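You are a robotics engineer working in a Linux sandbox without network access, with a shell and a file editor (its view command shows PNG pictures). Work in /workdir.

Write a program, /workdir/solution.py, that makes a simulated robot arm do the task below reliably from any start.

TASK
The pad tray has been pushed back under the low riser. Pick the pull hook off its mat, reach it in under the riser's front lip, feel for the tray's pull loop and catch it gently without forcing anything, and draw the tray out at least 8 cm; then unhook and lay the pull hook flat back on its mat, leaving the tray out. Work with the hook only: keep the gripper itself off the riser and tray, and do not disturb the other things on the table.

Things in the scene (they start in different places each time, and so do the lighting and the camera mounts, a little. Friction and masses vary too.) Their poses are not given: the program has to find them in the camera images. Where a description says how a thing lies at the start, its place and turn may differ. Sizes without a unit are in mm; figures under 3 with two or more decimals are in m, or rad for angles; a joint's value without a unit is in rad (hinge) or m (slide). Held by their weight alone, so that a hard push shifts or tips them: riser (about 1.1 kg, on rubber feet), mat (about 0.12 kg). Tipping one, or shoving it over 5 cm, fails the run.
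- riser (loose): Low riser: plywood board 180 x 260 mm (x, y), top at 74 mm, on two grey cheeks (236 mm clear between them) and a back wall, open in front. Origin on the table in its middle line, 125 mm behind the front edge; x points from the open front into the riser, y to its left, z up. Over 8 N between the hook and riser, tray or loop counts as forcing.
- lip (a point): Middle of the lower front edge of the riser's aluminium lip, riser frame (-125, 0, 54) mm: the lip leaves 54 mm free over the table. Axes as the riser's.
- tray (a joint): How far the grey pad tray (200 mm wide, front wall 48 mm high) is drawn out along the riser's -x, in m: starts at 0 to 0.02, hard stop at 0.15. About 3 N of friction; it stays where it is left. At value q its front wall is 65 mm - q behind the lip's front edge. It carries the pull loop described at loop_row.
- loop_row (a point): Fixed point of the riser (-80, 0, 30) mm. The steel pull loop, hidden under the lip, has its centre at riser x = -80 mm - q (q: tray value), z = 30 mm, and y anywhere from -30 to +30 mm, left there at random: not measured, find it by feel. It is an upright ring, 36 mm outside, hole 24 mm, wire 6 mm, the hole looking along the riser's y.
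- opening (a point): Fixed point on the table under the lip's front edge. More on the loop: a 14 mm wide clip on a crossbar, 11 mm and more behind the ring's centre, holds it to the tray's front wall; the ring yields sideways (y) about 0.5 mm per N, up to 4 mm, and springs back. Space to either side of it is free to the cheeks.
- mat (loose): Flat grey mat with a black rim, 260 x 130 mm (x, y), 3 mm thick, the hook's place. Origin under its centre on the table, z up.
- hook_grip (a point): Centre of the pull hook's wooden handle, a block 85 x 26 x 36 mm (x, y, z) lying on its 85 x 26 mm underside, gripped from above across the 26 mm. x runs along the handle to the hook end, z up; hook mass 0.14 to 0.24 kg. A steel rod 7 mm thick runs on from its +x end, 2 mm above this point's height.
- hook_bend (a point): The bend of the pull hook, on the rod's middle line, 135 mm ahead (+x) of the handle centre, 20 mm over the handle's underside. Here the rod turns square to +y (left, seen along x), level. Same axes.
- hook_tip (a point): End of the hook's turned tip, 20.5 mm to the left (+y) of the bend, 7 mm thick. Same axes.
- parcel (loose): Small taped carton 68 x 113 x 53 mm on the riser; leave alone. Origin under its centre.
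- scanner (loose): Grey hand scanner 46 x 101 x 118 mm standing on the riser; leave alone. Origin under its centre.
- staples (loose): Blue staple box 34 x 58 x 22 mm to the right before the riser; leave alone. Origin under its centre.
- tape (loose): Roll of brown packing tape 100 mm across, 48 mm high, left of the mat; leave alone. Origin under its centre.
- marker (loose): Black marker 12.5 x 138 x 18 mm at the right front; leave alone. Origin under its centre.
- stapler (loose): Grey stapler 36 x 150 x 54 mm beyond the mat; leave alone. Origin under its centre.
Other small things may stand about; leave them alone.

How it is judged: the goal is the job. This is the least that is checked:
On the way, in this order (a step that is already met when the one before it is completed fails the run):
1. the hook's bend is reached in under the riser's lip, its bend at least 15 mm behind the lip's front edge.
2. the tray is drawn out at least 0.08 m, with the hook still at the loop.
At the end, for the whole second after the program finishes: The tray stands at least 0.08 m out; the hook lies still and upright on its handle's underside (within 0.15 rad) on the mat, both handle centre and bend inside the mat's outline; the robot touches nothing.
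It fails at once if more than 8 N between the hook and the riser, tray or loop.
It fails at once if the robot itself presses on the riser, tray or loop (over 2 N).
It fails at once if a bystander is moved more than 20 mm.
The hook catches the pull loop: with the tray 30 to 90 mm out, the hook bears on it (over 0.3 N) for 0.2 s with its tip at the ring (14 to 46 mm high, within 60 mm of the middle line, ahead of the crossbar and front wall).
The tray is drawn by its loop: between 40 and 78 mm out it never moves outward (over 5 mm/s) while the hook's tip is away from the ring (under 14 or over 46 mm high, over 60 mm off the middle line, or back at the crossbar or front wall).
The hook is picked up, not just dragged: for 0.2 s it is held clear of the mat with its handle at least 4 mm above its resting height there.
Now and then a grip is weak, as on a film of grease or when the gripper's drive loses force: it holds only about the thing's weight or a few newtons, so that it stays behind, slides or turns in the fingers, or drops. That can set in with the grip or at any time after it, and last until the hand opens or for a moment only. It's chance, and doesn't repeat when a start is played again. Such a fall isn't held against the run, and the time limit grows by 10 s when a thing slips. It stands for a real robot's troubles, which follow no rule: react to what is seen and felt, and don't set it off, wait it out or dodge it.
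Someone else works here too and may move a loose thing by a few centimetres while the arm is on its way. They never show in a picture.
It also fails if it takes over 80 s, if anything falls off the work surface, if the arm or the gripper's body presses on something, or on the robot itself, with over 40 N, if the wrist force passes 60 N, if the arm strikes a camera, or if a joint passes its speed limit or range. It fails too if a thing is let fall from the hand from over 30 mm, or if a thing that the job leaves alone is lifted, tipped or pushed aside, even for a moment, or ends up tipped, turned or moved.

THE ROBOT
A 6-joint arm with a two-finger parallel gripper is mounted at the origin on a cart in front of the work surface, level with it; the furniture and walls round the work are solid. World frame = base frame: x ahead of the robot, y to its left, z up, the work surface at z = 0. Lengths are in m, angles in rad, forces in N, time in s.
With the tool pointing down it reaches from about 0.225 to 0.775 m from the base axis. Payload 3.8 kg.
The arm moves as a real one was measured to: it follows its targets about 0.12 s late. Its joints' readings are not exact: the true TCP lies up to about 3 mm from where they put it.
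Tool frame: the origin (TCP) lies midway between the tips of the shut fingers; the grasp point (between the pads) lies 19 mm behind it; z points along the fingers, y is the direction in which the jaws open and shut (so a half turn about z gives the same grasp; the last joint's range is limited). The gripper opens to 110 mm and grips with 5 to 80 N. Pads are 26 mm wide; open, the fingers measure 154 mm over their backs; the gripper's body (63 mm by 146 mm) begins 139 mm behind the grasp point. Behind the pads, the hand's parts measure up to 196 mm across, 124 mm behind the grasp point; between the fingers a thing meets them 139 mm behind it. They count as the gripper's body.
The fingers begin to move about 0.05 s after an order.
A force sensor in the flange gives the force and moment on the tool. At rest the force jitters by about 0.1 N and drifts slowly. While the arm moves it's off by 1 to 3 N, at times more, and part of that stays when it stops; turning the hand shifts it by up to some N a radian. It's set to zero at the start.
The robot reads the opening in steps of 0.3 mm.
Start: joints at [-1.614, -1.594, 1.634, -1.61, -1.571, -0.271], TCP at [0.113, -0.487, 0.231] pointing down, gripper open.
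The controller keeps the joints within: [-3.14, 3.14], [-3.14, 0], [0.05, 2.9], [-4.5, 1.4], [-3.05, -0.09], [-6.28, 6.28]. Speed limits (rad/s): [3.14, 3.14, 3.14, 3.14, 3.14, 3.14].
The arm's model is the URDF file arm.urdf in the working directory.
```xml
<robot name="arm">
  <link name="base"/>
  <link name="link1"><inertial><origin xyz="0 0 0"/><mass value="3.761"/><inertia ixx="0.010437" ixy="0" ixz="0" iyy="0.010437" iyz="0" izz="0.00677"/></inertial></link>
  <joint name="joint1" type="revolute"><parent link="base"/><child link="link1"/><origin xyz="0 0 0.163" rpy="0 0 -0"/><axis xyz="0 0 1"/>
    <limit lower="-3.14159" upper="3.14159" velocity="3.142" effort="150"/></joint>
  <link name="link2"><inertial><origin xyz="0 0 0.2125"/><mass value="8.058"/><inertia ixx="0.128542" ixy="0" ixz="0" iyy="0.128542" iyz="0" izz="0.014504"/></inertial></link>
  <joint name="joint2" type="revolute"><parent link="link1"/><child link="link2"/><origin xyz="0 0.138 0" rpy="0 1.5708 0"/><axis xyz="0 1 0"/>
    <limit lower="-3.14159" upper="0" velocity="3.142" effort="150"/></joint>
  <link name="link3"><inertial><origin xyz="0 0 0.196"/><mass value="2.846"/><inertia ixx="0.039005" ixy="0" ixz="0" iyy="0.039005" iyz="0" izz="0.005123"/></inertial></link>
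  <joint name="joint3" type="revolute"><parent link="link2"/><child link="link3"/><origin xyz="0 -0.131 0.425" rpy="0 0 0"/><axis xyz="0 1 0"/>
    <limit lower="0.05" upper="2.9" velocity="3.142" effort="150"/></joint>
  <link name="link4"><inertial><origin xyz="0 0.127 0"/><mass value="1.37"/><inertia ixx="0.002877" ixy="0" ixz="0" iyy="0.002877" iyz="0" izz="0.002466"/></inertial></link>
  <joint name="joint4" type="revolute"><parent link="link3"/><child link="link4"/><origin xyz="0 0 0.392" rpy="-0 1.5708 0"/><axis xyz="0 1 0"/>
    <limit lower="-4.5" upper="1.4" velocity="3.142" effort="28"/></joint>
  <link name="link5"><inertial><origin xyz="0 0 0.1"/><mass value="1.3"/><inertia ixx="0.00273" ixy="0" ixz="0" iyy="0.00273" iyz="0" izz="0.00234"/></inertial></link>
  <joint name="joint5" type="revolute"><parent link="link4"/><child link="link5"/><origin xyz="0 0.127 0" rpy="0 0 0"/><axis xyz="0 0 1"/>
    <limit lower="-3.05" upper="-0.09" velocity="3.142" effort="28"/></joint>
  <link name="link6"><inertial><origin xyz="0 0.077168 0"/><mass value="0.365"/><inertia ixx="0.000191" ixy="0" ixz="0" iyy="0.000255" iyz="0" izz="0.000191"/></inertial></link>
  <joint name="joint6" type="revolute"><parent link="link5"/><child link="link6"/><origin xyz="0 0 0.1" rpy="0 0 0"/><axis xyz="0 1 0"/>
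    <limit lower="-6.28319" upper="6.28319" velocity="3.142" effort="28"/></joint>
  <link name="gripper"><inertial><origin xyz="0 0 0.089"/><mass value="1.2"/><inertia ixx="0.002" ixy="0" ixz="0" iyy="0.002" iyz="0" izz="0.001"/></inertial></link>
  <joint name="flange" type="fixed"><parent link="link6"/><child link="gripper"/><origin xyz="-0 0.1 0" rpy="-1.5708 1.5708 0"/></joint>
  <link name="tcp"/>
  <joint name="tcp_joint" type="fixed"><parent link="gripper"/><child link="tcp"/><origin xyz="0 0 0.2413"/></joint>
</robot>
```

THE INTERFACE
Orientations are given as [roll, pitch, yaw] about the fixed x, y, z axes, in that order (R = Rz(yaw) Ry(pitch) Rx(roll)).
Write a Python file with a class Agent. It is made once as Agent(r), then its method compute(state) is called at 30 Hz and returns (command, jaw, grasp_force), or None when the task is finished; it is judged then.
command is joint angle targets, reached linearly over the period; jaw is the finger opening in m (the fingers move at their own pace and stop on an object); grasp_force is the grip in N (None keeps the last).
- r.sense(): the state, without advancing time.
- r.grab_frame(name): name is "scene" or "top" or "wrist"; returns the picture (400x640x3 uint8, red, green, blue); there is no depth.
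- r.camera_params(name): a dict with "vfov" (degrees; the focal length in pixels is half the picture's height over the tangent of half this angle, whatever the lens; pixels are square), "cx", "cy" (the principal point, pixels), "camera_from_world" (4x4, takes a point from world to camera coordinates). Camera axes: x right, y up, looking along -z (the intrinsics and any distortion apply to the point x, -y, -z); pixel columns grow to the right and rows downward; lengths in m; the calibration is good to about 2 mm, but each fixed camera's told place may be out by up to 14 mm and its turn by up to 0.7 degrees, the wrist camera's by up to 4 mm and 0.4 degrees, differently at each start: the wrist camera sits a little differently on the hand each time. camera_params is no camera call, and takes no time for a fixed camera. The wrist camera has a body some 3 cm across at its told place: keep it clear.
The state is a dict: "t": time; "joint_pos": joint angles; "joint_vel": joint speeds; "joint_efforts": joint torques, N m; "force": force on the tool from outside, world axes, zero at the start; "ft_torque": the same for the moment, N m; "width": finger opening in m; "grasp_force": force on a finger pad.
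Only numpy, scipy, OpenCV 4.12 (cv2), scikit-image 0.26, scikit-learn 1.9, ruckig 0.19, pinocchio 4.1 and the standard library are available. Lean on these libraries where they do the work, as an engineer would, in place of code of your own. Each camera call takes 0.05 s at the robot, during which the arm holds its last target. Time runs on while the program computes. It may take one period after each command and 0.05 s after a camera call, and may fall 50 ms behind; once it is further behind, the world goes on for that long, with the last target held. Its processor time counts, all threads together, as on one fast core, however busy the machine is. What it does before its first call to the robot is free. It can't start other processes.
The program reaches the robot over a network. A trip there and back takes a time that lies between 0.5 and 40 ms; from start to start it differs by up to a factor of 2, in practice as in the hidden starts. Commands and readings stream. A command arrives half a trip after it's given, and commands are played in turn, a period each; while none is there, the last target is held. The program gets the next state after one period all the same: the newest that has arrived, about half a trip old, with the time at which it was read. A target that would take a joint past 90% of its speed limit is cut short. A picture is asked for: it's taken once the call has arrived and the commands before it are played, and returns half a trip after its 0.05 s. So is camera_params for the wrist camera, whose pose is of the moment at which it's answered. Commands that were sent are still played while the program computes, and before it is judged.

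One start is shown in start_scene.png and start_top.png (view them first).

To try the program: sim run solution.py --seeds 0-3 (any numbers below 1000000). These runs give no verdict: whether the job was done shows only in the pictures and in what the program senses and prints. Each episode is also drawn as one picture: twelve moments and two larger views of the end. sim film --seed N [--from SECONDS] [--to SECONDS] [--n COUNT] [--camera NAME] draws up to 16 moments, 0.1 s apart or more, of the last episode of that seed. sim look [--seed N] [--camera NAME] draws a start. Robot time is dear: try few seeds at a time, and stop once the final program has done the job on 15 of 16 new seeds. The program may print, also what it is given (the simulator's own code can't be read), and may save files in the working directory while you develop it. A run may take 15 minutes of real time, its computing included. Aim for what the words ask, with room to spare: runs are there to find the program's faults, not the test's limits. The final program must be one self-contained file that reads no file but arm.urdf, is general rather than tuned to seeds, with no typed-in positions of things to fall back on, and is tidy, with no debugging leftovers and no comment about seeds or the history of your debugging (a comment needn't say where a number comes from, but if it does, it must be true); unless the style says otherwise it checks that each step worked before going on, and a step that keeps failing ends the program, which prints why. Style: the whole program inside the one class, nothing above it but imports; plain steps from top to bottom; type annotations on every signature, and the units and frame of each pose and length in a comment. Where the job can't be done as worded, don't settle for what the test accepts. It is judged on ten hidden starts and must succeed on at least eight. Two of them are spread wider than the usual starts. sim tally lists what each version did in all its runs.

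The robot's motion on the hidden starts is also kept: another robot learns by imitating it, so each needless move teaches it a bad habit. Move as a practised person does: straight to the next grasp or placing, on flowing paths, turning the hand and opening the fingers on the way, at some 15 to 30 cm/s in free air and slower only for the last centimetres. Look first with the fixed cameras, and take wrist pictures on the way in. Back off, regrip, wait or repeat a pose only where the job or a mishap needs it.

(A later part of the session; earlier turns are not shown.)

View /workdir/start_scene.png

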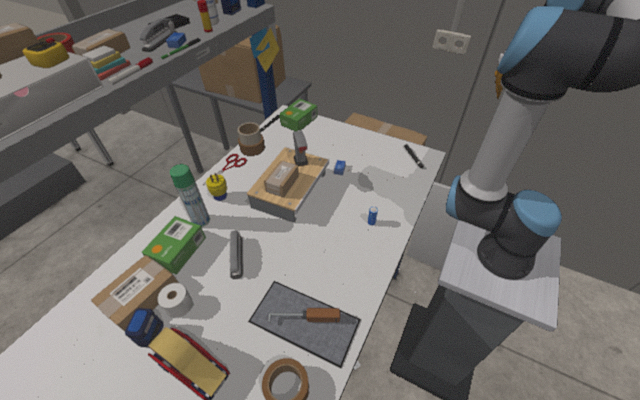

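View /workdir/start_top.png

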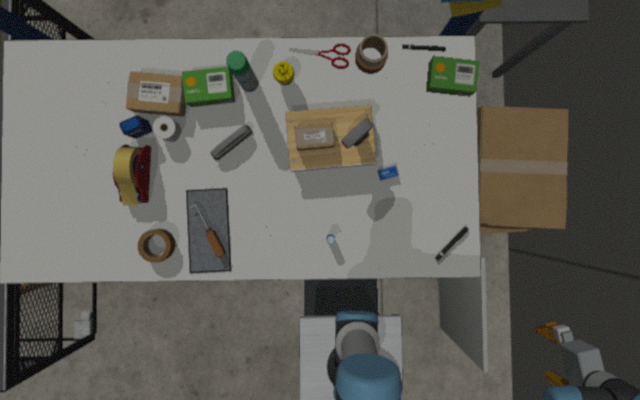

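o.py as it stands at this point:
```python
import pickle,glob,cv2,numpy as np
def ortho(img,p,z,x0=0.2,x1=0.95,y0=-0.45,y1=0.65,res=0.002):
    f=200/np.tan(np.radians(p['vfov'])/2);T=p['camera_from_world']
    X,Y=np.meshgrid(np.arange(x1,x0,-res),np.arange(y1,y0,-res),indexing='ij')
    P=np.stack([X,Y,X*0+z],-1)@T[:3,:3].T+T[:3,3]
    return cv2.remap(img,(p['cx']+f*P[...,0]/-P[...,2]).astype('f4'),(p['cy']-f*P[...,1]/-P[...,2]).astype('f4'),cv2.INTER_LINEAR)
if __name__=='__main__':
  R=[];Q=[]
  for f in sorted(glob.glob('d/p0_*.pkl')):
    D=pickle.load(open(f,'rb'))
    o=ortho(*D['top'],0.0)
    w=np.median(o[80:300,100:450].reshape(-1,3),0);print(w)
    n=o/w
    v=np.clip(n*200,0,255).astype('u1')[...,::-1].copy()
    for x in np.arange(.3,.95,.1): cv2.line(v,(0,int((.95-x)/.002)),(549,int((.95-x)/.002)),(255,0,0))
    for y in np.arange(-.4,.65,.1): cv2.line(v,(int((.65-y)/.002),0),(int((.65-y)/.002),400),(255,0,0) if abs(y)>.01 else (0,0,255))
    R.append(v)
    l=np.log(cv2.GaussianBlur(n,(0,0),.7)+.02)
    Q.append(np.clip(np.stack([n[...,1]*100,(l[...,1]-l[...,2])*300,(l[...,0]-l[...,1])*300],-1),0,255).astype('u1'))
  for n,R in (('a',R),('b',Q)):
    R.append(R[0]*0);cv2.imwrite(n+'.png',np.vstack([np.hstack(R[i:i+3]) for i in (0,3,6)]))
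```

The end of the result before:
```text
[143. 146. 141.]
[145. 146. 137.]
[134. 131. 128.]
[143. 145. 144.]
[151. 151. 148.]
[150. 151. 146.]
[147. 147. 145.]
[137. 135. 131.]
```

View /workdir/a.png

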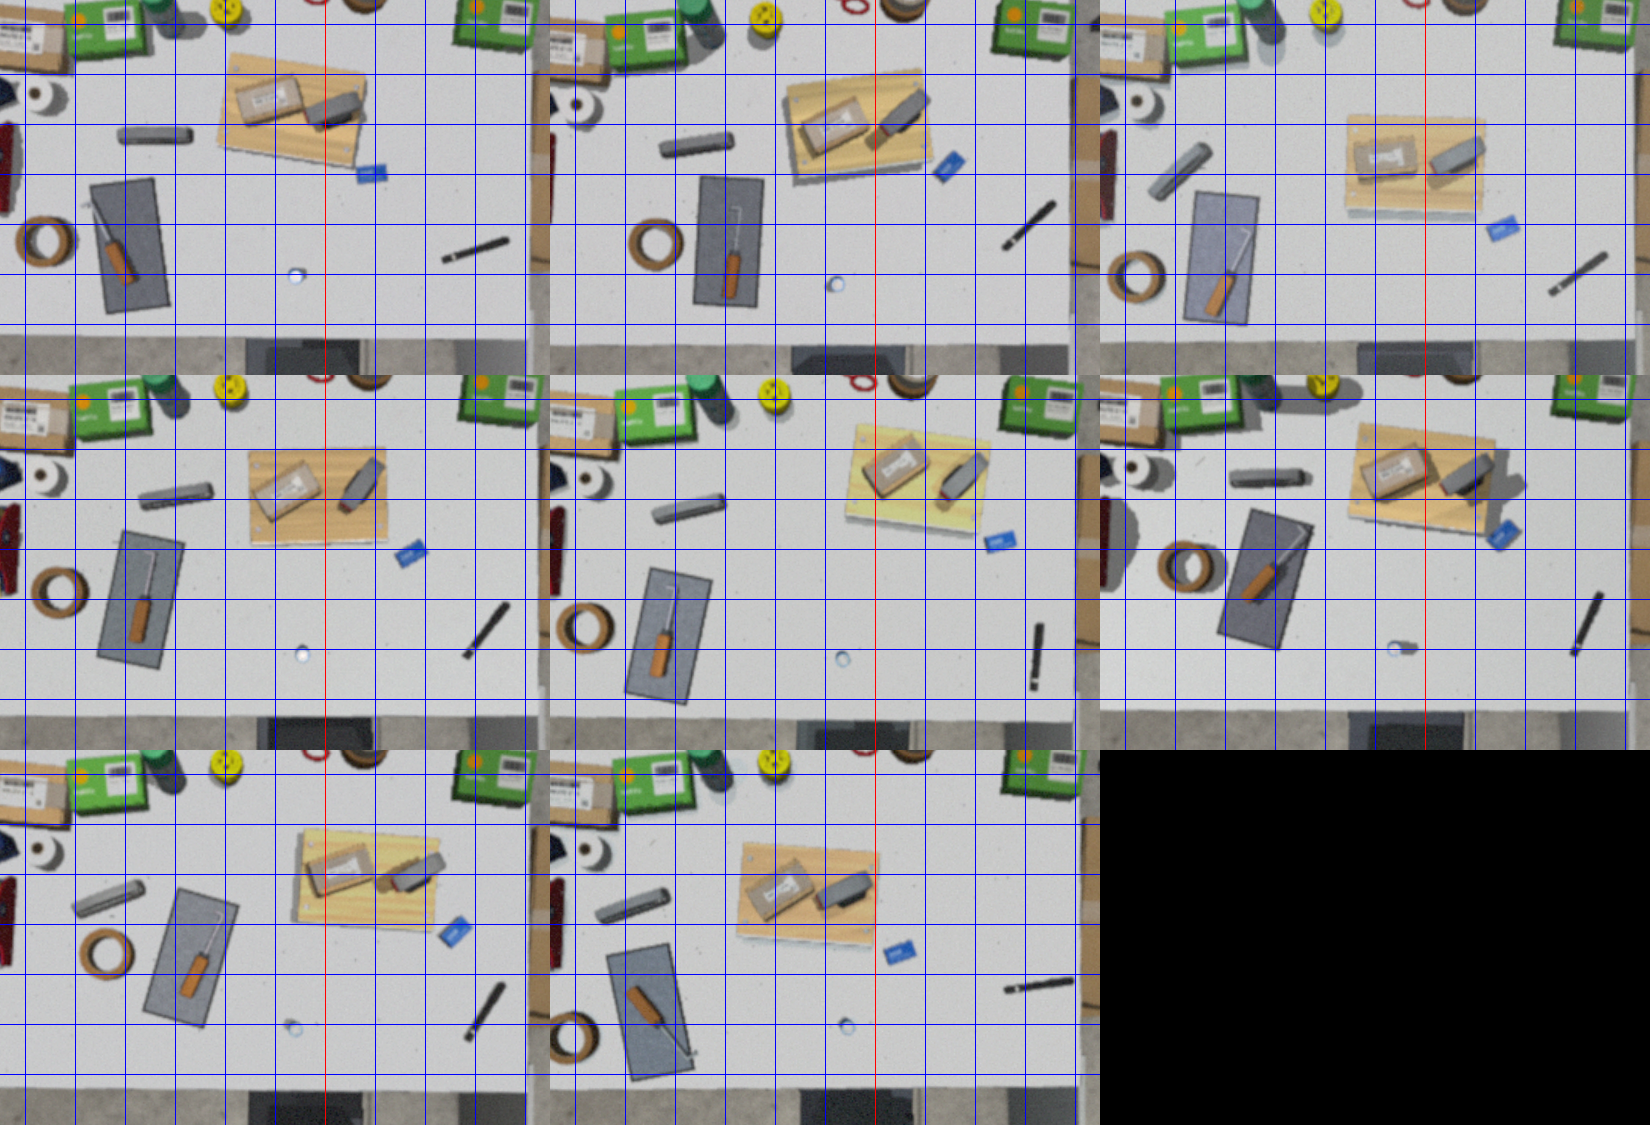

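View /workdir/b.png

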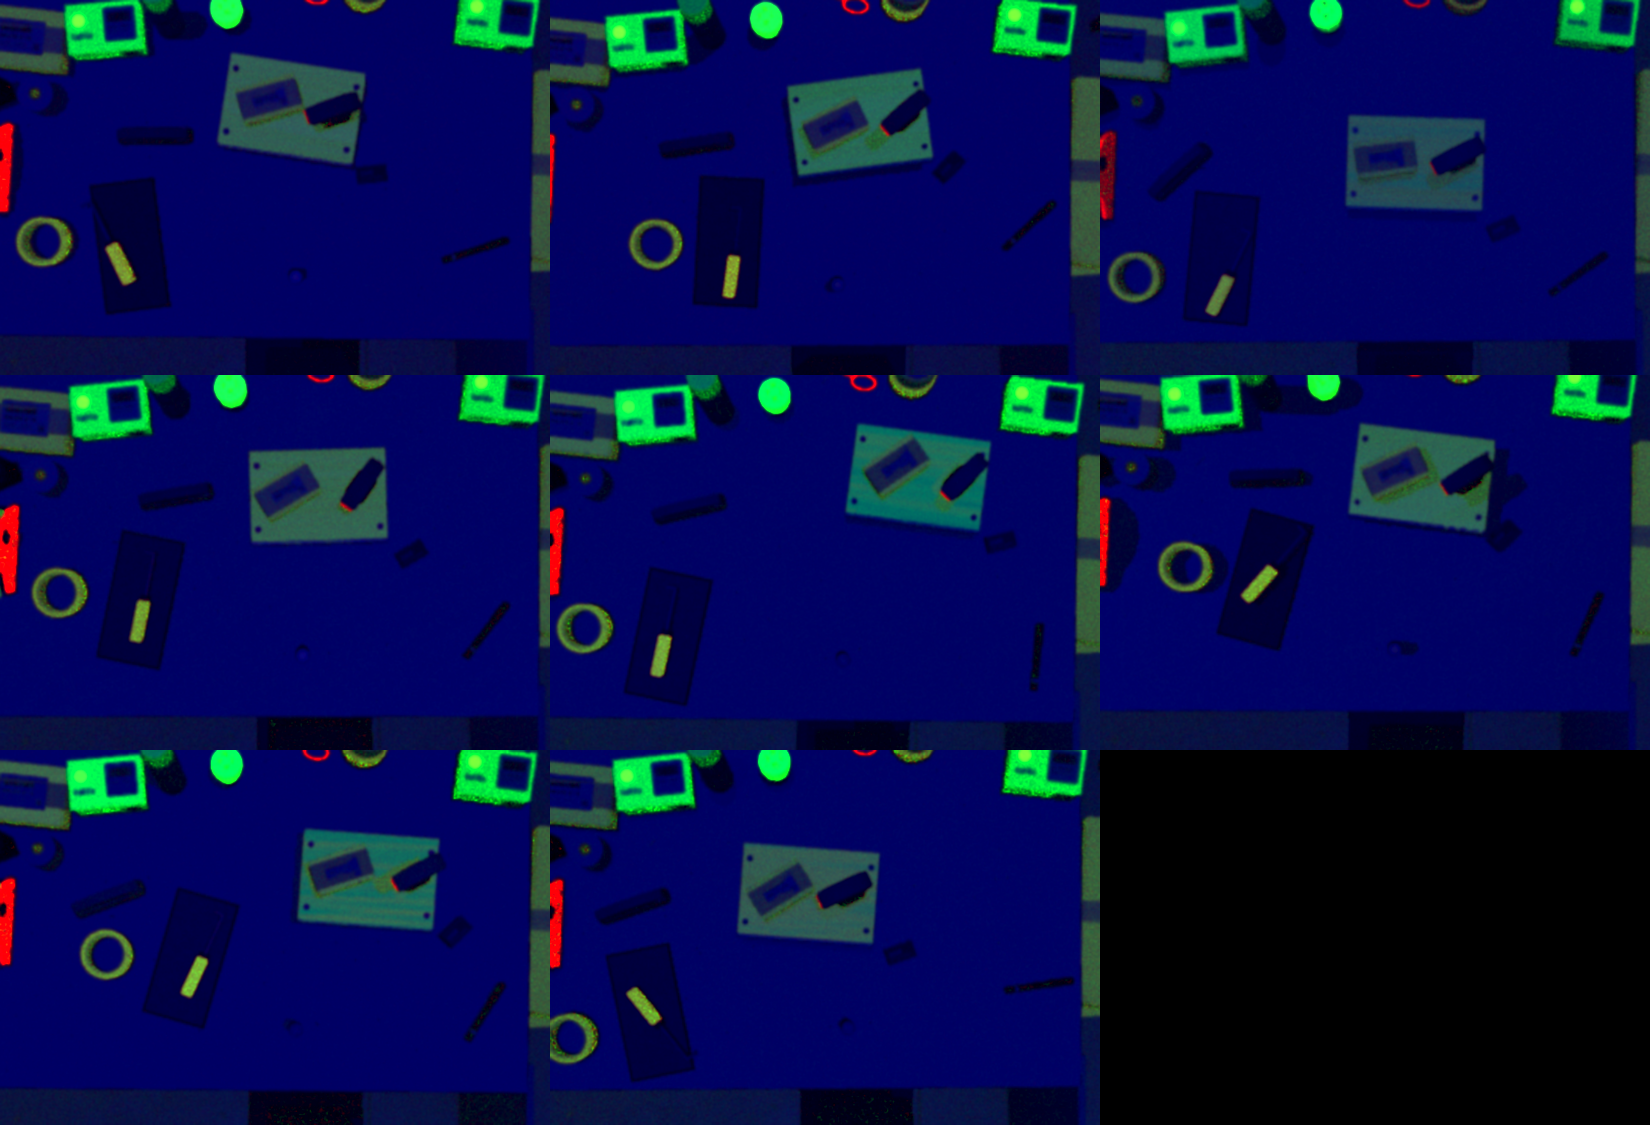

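```bash
cd /workdir; mkdir -p lk; for s in $(seq 0 47); do p=$(sim look --seed $s --camera top | awk '{print $2}'); mv $p lk/top_$s.png; done
python - <<'E'
import cv2,numpy as np
I=[]
for s in range(48):
    i=cv2.imread(f'lk/top_{s}.png')[70:290,130:440].copy();cv2.putText(i,str(s),(270,210),0,.6,(0,0,255),2);I.append(i)
cv2.imwrite('a.png',np.vstack([np.hstack(I[i:i+6]) for i in range(0,48,6)]))
E
```

View /workdir/a.png

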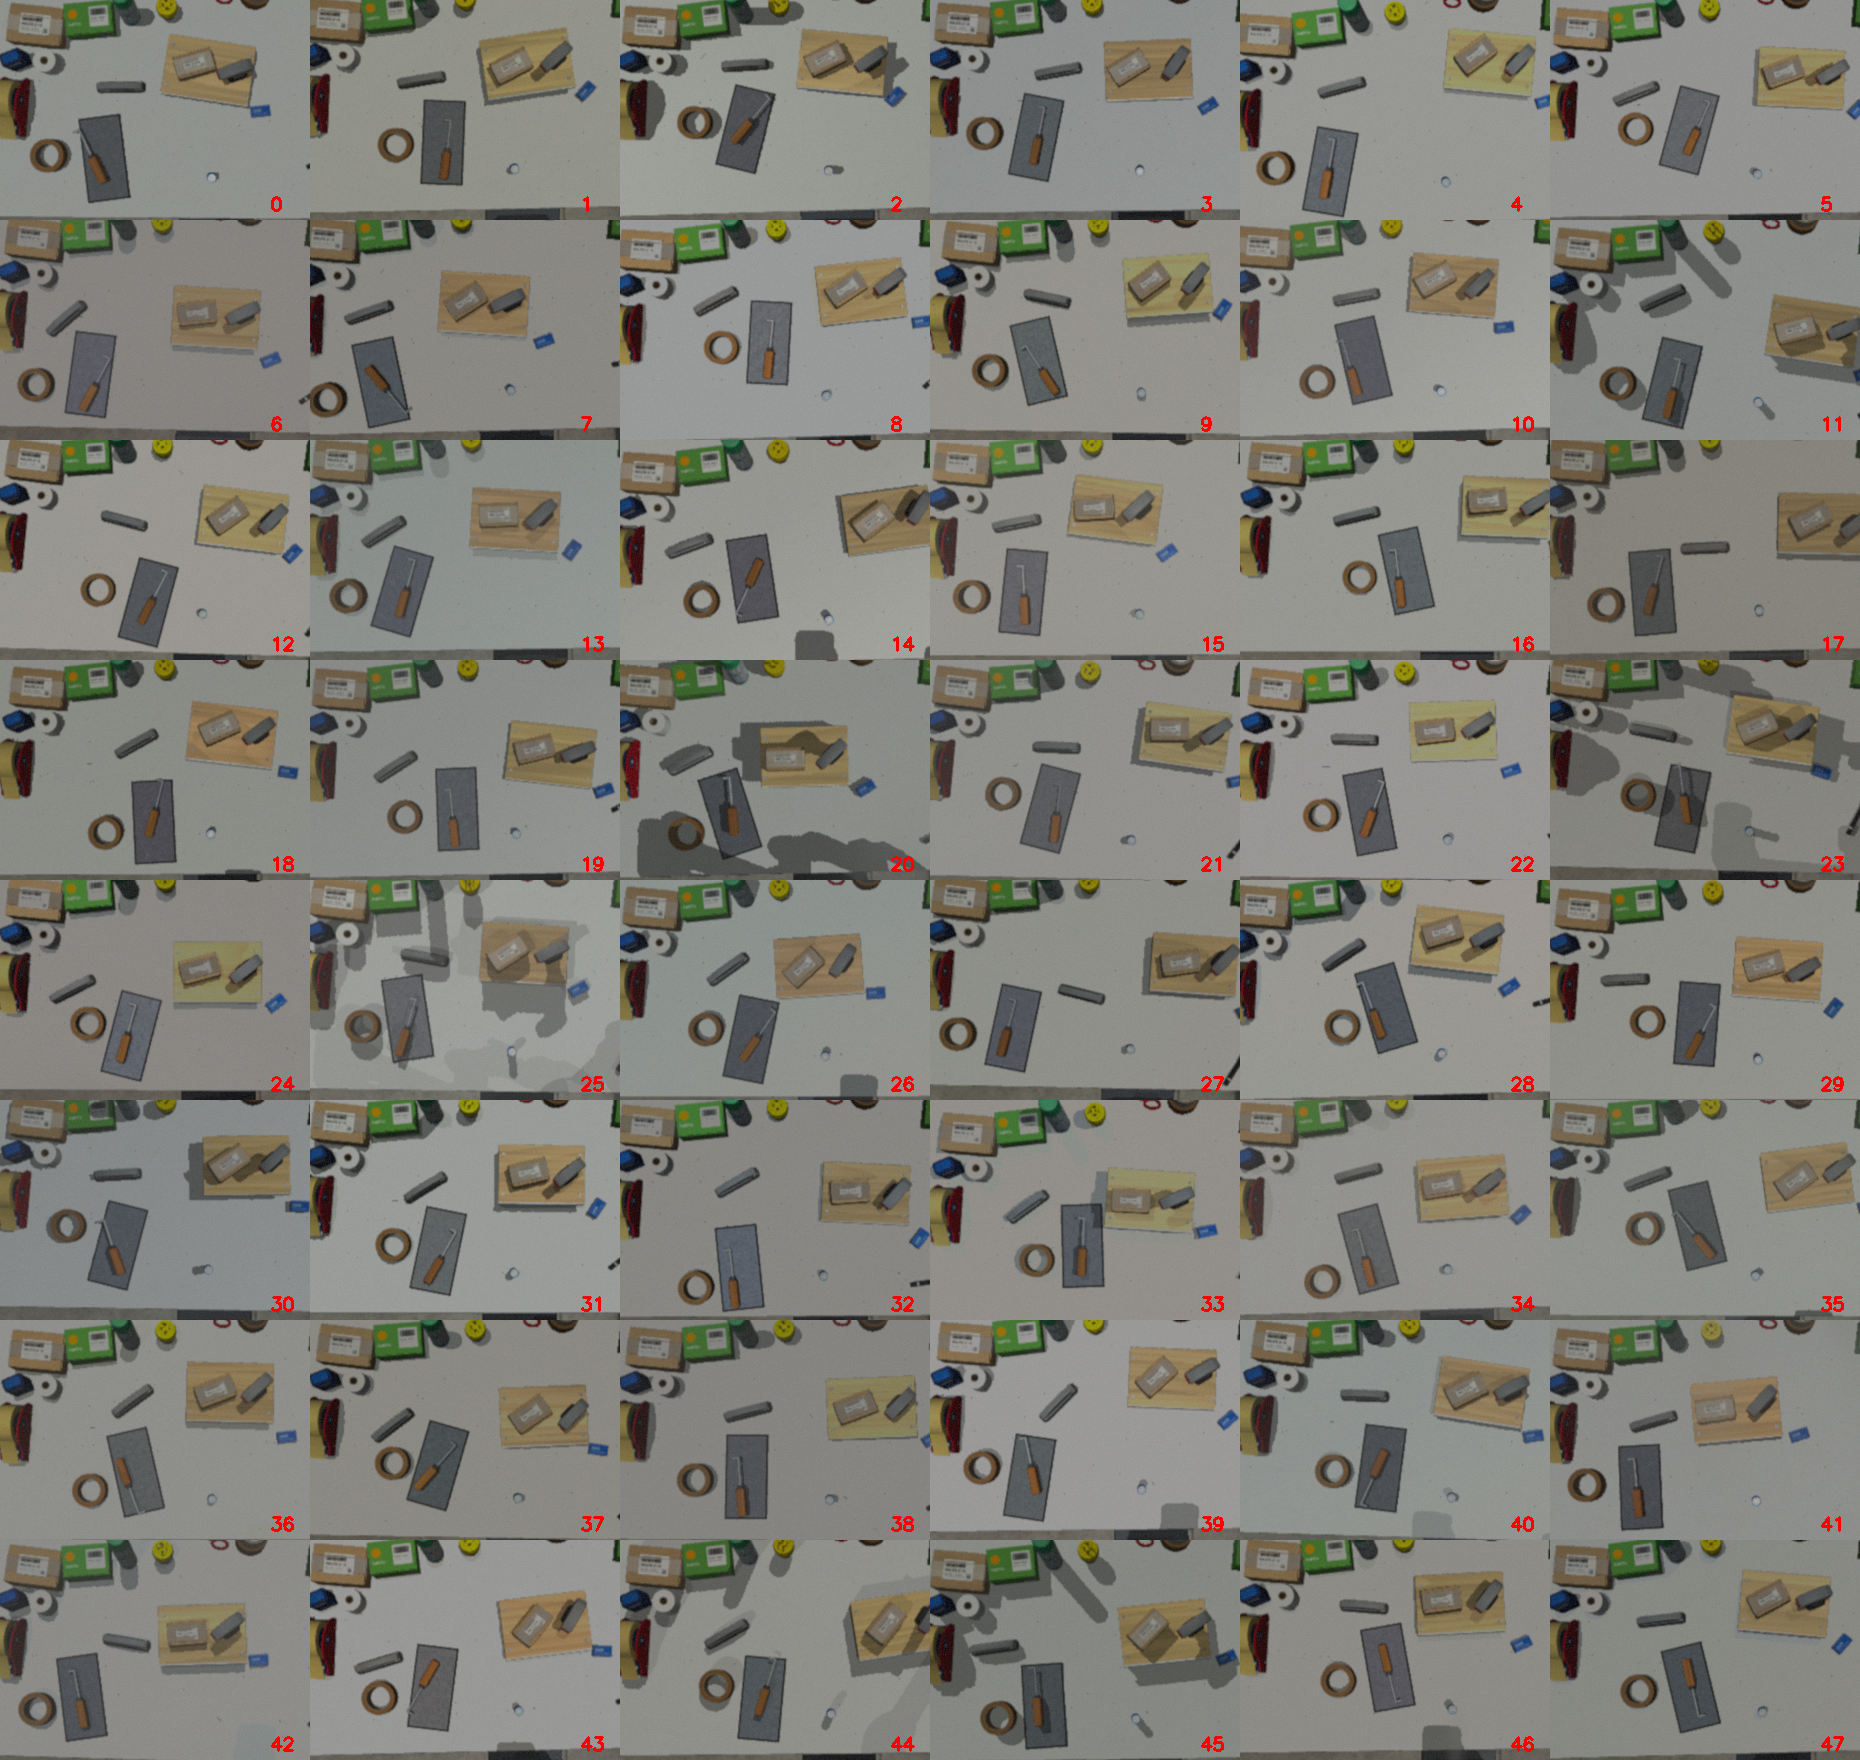

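```bash
cd /workdir; cat > c.py <<'E'
import pickle,glob,cv2,numpy as np
from o import ortho
D=pickle.load(open('d/p0_30287.pkl','rb'));p=D['top'][1]
Q=[];Q2=[]
for s in range(48):
    img=cv2.imread(f'lk/top_{s}.png')[...,::-1]
    o=ortho(img,p,0.0,x0=.25,x1=.88,y0=-.3,y1=.62,res=.003).astype('f4')
    l=np.log(cv2.GaussianBlur(o,(0,0),.7)+4)
    l-=np.median(l.reshape(-1,3),0)
    rg=l[...,0]-l[...,1];gb=l[...,1]-l[...,2]
    v=np.zeros(o.shape,'u1');v[...,2]=(rg>.3)*255;v[...,1]=(gb>.14)*150
    g=np.log(o.mean(2)+4)
    v[...,0]=np.clip(cv2.morphologyEx(g,cv2.MORPH_BLACKHAT,np.ones((5,5)))*700,0,255)
    Q.append(v)
    print(s,np.round(np.sort(rg[80:200,50:170].ravel())[-500::100],2),np.round(np.median(gb[20:100,130:280][gb[20:100,130:280]>.1]),2))
cv2.imwrite('a.png',np.vstack([np.hstack(Q[i:i+6]) for i in range(0,48,6)]))
E
python c.py | awk 'NR%3==0'
```

View /workdir/a.png

```text
2 [0.16 0.24 0.29 0.32 0.38] 0.32
5 [0.21 0.26 0.3  0.32 0.4 ] 0.35
8 [0.28 0.3  0.32 0.34 0.42] 0.36
11 [0.07 0.19 0.28 0.33 0.38] 0.32
14 [0.21 0.26 0.28 0.34 0.38] 0.29
17 [0.02 0.03 0.08 0.22 0.28] 0.27
20 [0.16 0.18 0.27 0.36 0.39] 0.32
23 [0.16 0.2  0.22 0.26 0.31] 0.32
26 [0.2  0.23 0.25 0.27 0.33] 0.24
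29 [0.24 0.26 0.28 0.3  0.36] 0.32
32 [0.12 0.21 0.24 0.3  0.35] 0.27
35 [0.17 0.2  0.21 0.23 0.3 ] 0.26
38 [0.12 0.19 0.23 0.28 0.34] 0.31
41 [0.17 0.17 0.19 0.38 0.42] 0.24
44 [0.24 0.27 0.28 0.3  0.37] 0.36
47 [0.22 0.26 0.28 0.34 0.39] 0.28
```

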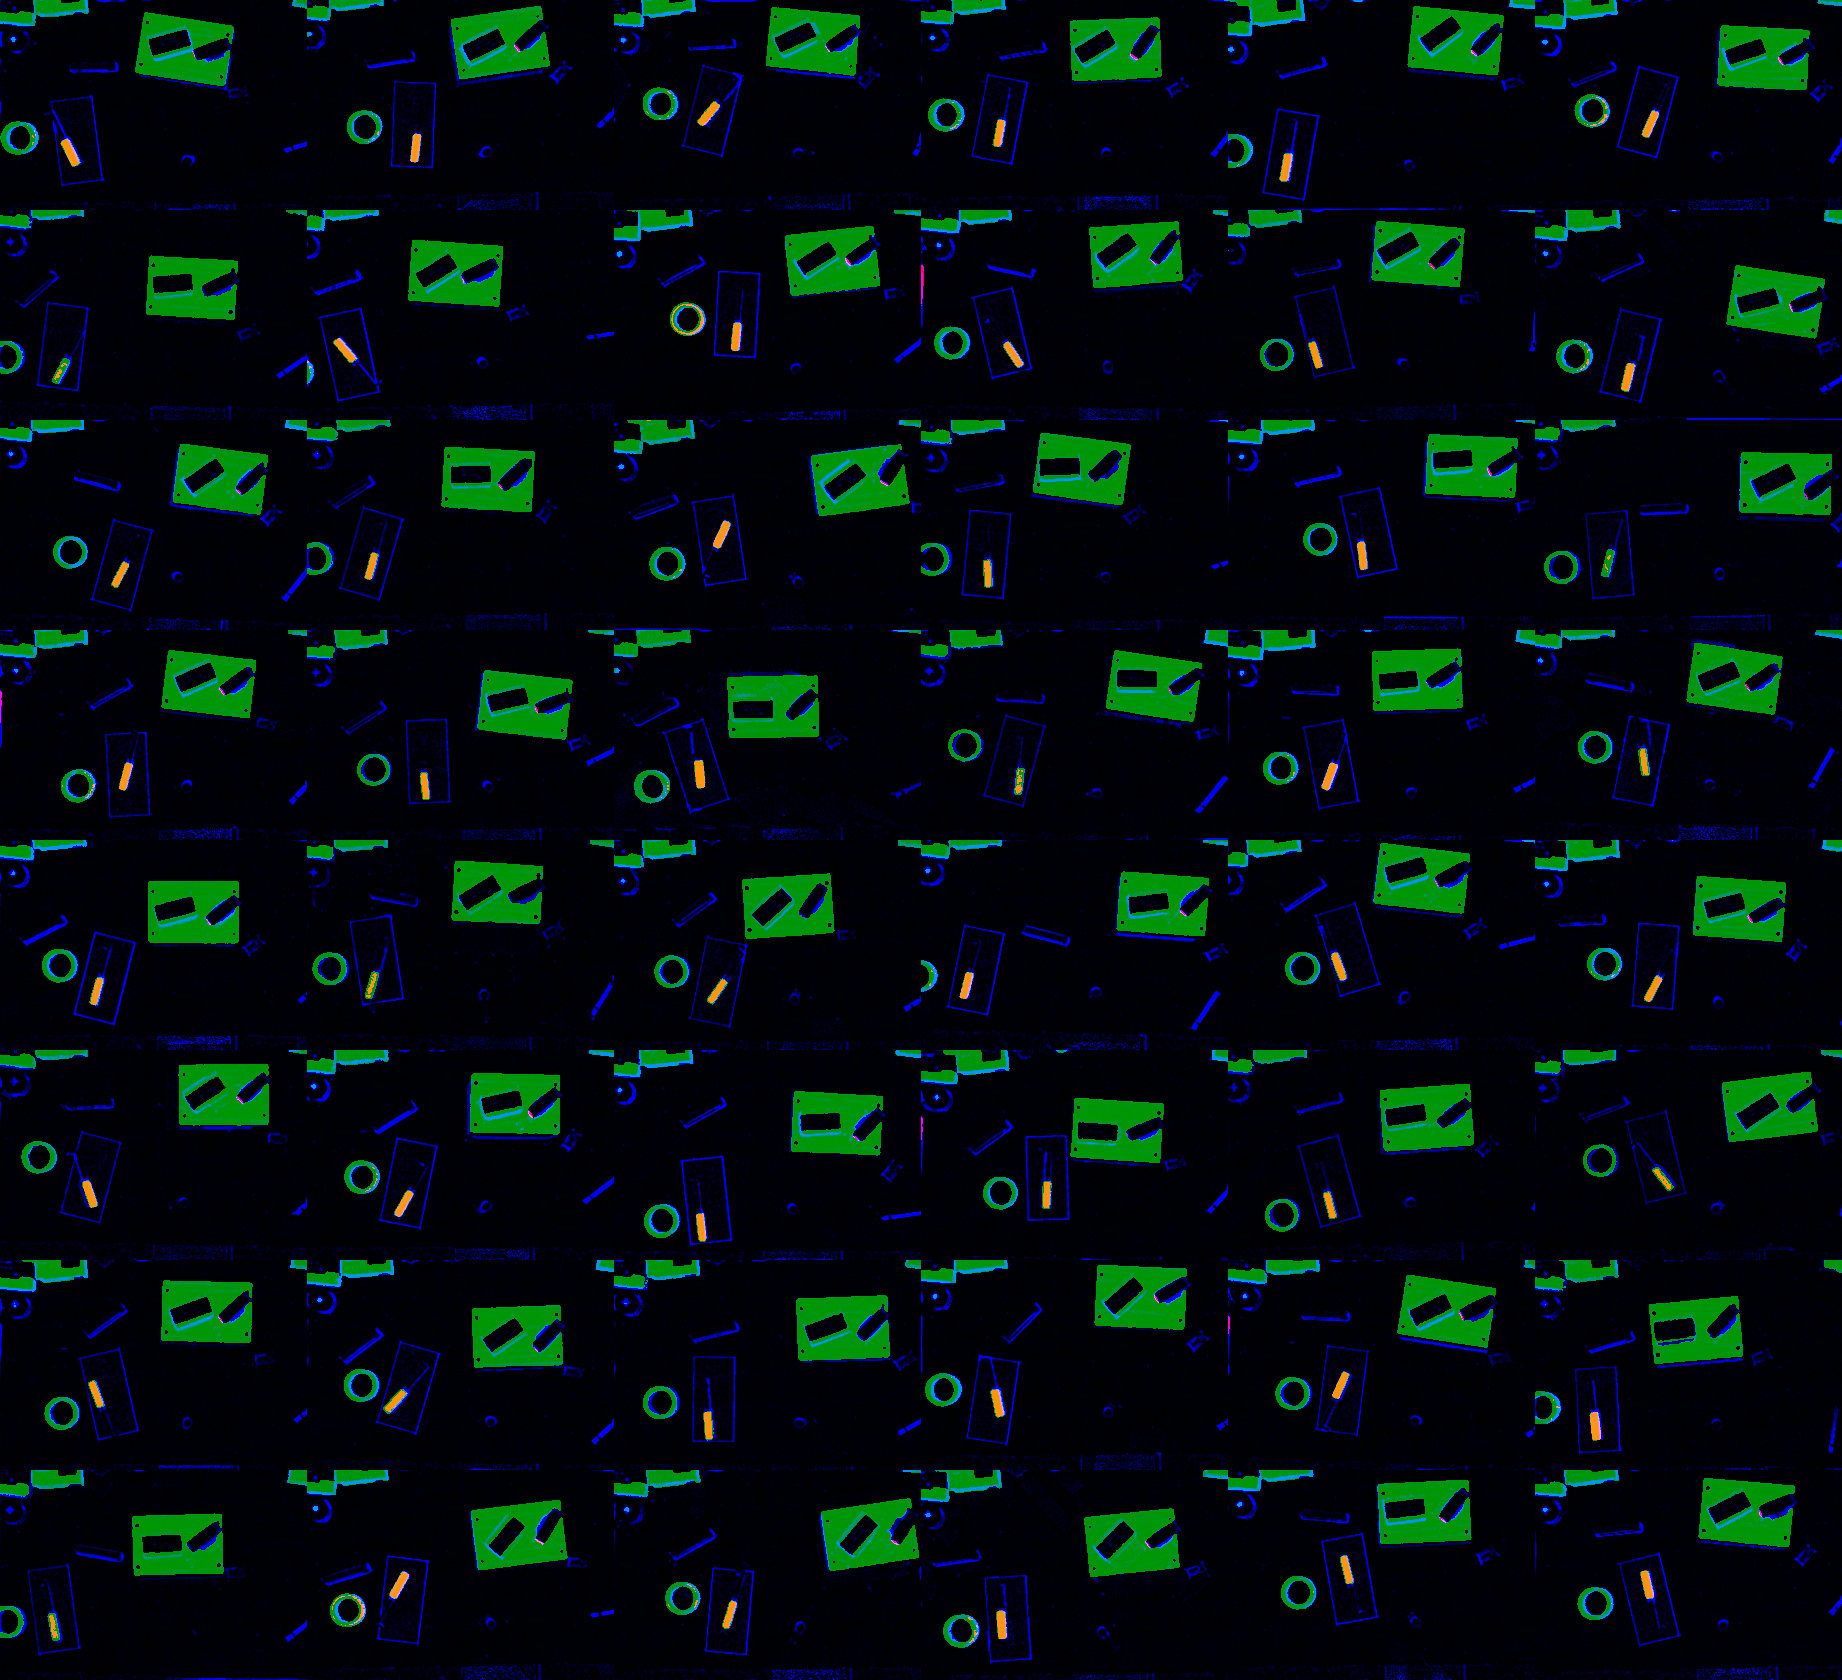

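```bash
cd /workdir; cat > probe1.py <<'E'
import numpy as np, cv2, pickle, pinocchio as pin
from scipy.spatial.transform import Rotation
class Agent:
    DT=1/30
    def __init__(s,r):
        s.r=r; s.model=pin.buildModelFromUrdf('arm.urdf'); s.data=s.model.createData(); s.tcp=s.model.getFrameId('tcp')
        s.st=r.sense(); s.q=np.array(s.st['joint_pos']); T=s.fk(s.q); print(T)
        s.wp=r.camera_params('wrist'); s.he=s.wp['camera_from_world']@T; print(np.linalg.inv(s.he))
        c=np.linalg.inv(s.he)[:3,3]; s.sg=np.sign(c[0])
        s.pose=np.r_[T[:3,3],np.arctan2(s.sg*T[1,0],s.sg*T[0,0]),0]; s.goal=s.pose.copy(); s.moves=[]; s.jaw=.11; s.F=40
        s.log=[];s.pics=[];s.tag=''
        s.g=s.run()
    def fk(s,q):
        pin.framesForwardKinematics(s.model,s.data,q); return s.data.oMf[s.tcp].homogeneous.copy()
    def ik(s,p):
        R=Rotation.from_euler('ZY',[p[3],p[4]]).as_matrix()@np.diag([s.sg,-s.sg,-1]); q=s.q.copy()
        for _ in range(5):
            T=s.fk(q); e=np.r_[p[:3]-T[:3,3],pin.log3(R@T[:3,:3].T)]
            q+=np.linalg.solve(pin.computeFrameJacobian(s.model,s.data,q,s.tcp,pin.LOCAL_WORLD_ALIGNED),e)
        return q
    def go(s,goal,v,left=0,ramp=.45):
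        goal=np.array(goal,float);d=goal-s.goal; s.goal=goal
        L=max(np.linalg.norm(d[:3])/v,abs(d[3])/1.2,ramp)
        n=int(np.ceil(L/s.DT)); k=np.hanning(int(ramp/s.DT)+2)[1:-1]; w=np.convolve(np.ones(n),k); w/=w.sum()
        s.moves.append(list(w[:,None]*d))
        while max([len(m) for m in s.moves]+[0])*s.DT>left+1e-9: yield
    def wait(s,t):
        for _ in range(int(t*30)): yield
    def pic(s,name,tag):
        t0=s.r.sense(); img=s.r.grab_frame(name); t1=s.r.sense(); p=s.r.camera_params(name)
        s.pics.append(dict(name=name,tag=tag,img=img,p=p,s0=t0,s1=t1,T=s.fk(np.array(t1['joint_pos'])),he=s.he)); return img,p
    def compute(s,st):
        s.st=st
        try: next(s.g)
        except StopIteration:
            pickle.dump((s.log,s.pics),open('d/p1_%d.pkl'%s.id,'wb'));print('id',s.id); return None
        for m in s.moves: s.pose=s.pose+m.pop(0)
        s.moves=[m for m in s.moves if m]
        s.q=s.ik(s.pose); s.log.append((s.tag,st,s.pose.copy(),s.fk(np.array(st['joint_pos']))))
        return s.q,s.jaw,s.F
    def blob(s,img,p,z,size,res=.002,c=(.57,.1),h=(.35,.55),white=None):
        f=200/np.tan(np.radians(p['vfov'])/2);T=p['camera_from_world']
        X,Y=np.meshgrid(np.arange(c[0]-h[0],c[0]+h[0],res),np.arange(c[1]-h[1],c[1]+h[1],res))
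        P=np.stack([X,Y,X*0+z],-1)@T[:3,:3].T+T[:3,3]
        o=cv2.remap(img,(p['cx']+f*P[...,0]/-P[...,2]).astype('f4'),(p['cy']-f*P[...,1]/-P[...,2]).astype('f4'),cv2.INTER_LINEAR)
        l=np.log(cv2.GaussianBlur(o.astype('f4'),(0,0),.7)+4); w=l[...,0]-l[...,2]; w-=np.median(w)
        m=(w>.27) if white is None else (l[...,0]-l[...,1]>.25)
        best=None
        for cn in cv2.findContours(m.astype('u1'),cv2.RETR_EXTERNAL,cv2.CHAIN_APPROX_SIMPLE)[0]:
            (u,v),(a,b),an=cv2.minAreaRect(cn)
            if a<b:a,b,an=b,a,an+90
            e=abs(a*res-size[0])+abs(b*res-size[1])
            if best is None or e<best[0]: best=(e,np.array([X[0,0]+u*res,Y[0,0]+v*res,np.radians(an)]))
        print(best);return best[1]
    def run(s):
        img,p=s.pic('top','start'); s.pic('scene','start'); s.id=int(abs(p['camera_from_world'][0,3])*1e5)
        h=s.blob(img,p,.03,(.088,.03)); R=s.blob(img,p,.074,(.26,.18))
        h[2]=(h[2]+np.pi/2)%np.pi-np.pi/2; R[2]=(R[2]+np.pi)%np.pi-np.pi/2
        s.tag='fly';s.jaw=.07
        yield from s.go([.36,-.2,.2,-.5,0],.3,left=.45)
        yield from s.go([h[0],h[1],.12,h[2],0],.3)
        yield from s.wait(.3); img,p=s.pic('wrist','hover')
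        h2=s.blob(img,p,.039,(.088,.03),res=.001,c=h[:2],h=(.09,.09),white=1)
        h2[2]=(h2[2]+np.pi/2)%np.pi-np.pi/2;h=h2
        d=np.array([np.cos(h[2]),np.sin(h[2])]);g=h[:2]+.008*d
        yield from s.go([*g,.06,h[2],0],.15);yield from s.wait(.3); s.pic('wrist','low')
        yield from s.go([*g,.009,h[2],0],.1);yield from s.wait(.3); s.pic('wrist','at')
        s.tag='close';s.jaw=0; yield from s.wait(1); s.pic('wrist','closed');print(s.st['width'])
        s.tag='lift';yield from s.go([*g,.11,h[2],0],.15);yield from s.wait(.4); s.pic('wrist','lifted');s.pic('top','lifted')
        d=np.array([np.cos(R[2]),np.sin(R[2])]);n=np.array([-d[1],d[0]]);e=R[:2]-d*(.09+.127+.02)-.068*n
        s.tag='carry';yield from s.go([*e,.12,R[2],0],.25);yield from s.wait(.4); s.pic('wrist','riser');s.pic('top','riser');s.pic('scene','riser')
        s.tag='x20';yield from s.go([*(e+.04*d),.12,R[2],0],.02,ramp=.2);yield from s.wait(.5); s.pic('wrist','riser2')
        s.tag='y20';yield from s.go([*(e+.04*d+.05*n),.12,R[2],0],.02,ramp=.2);yield from s.wait(.5)
        s.tag='pitch';yield from s.go([*(e),.09,R[2],.25],.1);yield from s.wait(.5); s.pic('wrist','pitch')
E
sim run probe1.py --seeds 20,4,42 2>&1 | tail -80
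```

```text
seed 20: ran (20.86 s)
  peaks (forces smoothed over 0.04 s; joint_speed as a share of its limit): {'wrist_N': 2.45, 'joint_speed': 0.25}
  printed:
    [[-2.25823854e-01  9.74168151e-01  6.83371857e-08  1.12923372e-01]
     [ 9.74168151e-01  2.25823854e-01  4.65897460e-06 -4.87079615e-01]
     [ 4.52319251e-06  1.11867951e-06 -1.00000000e+00  2.31099346e-01]
     [ 0.00000000e+00  0.00000000e+00  0.00000000e+00  1.00000000e+00]]
    [[ 1.03239333e-03 -9.71347737e-01 -2.37660491e-01 -7.80016802e-02]
     [-9.99999304e-01 -1.13869492e-03  3.10005763e-04  2.19327098e-02]
     [-5.71746189e-04  2.37660005e-01 -9.71348236e-01 -2.21188273e-01]
     [ 0.00000000e+00  0.00000000e+00  0.00000000e+00  1.00000000e+00]]
    (0.004005666732788078, array([0.43031766, 0.31987061, 0.07677189]))
    (0.002976806640624996, array([0.62449451, 0.09887671, 1.58528807]))
    (0.010715133666992185, array([0.43713322, 0.33289929, 0.09065989]))
    0.02397
    id 7548
seed 4: ran (22.03 s)
  peaks (forces smoothed over 0.04 s; joint_speed as a share of its limit): {'wrist_N': 2.93, 'joint_speed': 0.26}
  printed:
    [[-2.25823854e-01  9.74168151e-01  6.83371857e-08  1.12923372e-01]
     [ 9.74168151e-01  2.25823854e-01  4.65897460e-06 -4.87079615e-01]
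     [ 4.52319251e-06  1.11867951e-06 -1.00000000e+00  2.31099346e-01]
     [ 0.00000000e+00  0.00000000e+00  0.00000000e+00  1.00000000e+00]]
    [[ 1.03239333e-03 -9.71347737e-01 -2.37660491e-01 -7.80012510e-02]
     [-9.99999304e-01 -1.13869492e-03  3.10005763e-04  2.19336410e-02]
     [-5.71746189e-04  2.37660005e-01 -9.71348236e-01 -2.21188817e-01]
     [ 0.00000000e+00  0.00000000e+00  0.00000000e+00  1.00000000e+00]]
    (0.0032145385742187414, array([0.39174876, 0.42159412, 2.93619729]))
    (0.0179231414794922, array([ 0.73394232, -0.07577509,  1.44109372]))
    (0.012382295608520506, array([0.40209906, 0.41842432, 2.95942431]))
    0.02397
    id 11240
seed 42: ran (21.53 s)
  peaks (forces smoothed over 0.04 s; joint_speed as a share of its limit): {'wrist_N': 2.74, 'joint_speed': 0.26}
  printed:
    [[-2.25823854e-01  9.74168151e-01  6.83371857e-08  1.12923372e-01]
     [ 9.74168151e-01  2.25823854e-01  4.65897460e-06 -4.87079615e-01]
     [ 4.52319251e-06  1.11867951e-06 -1.00000000e+00  2.31099346e-01]
     [ 0.00000000e+00  0.00000000e+00  0.00000000e+00  1.00000000e+00]]
    [[ 1.03239333e-03 -9.71347737e-01 -2.37660491e-01 -7.80006976e-02]
     [-9.99999304e-01 -1.13869492e-03  3.10005763e-04  2.19335136e-02]
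     [-5.71746189e-04  2.37660005e-01 -9.71348236e-01 -2.21190347e-01]
     [ 0.00000000e+00  0.00000000e+00  0.00000000e+00  1.00000000e+00]]
    (0.005570243835449212, array([0.40946066, 0.42133698, 0.22679884]))
    (0.012382644653320285, array([0.65732651, 0.06256567, 1.62733977]))
    (0.012486965179443345, array([0.4072424 , 0.42766155, 0.25877092]))
    0.02397
    id 6819
seed 4 drawn, picture: /workdir/pics/film_11_4.png
seed 20 drawn, picture: /workdir/pics/film_11_20.png
seed 42 drawn, picture: /workdir/pics/film_11_42.png
3 run
```

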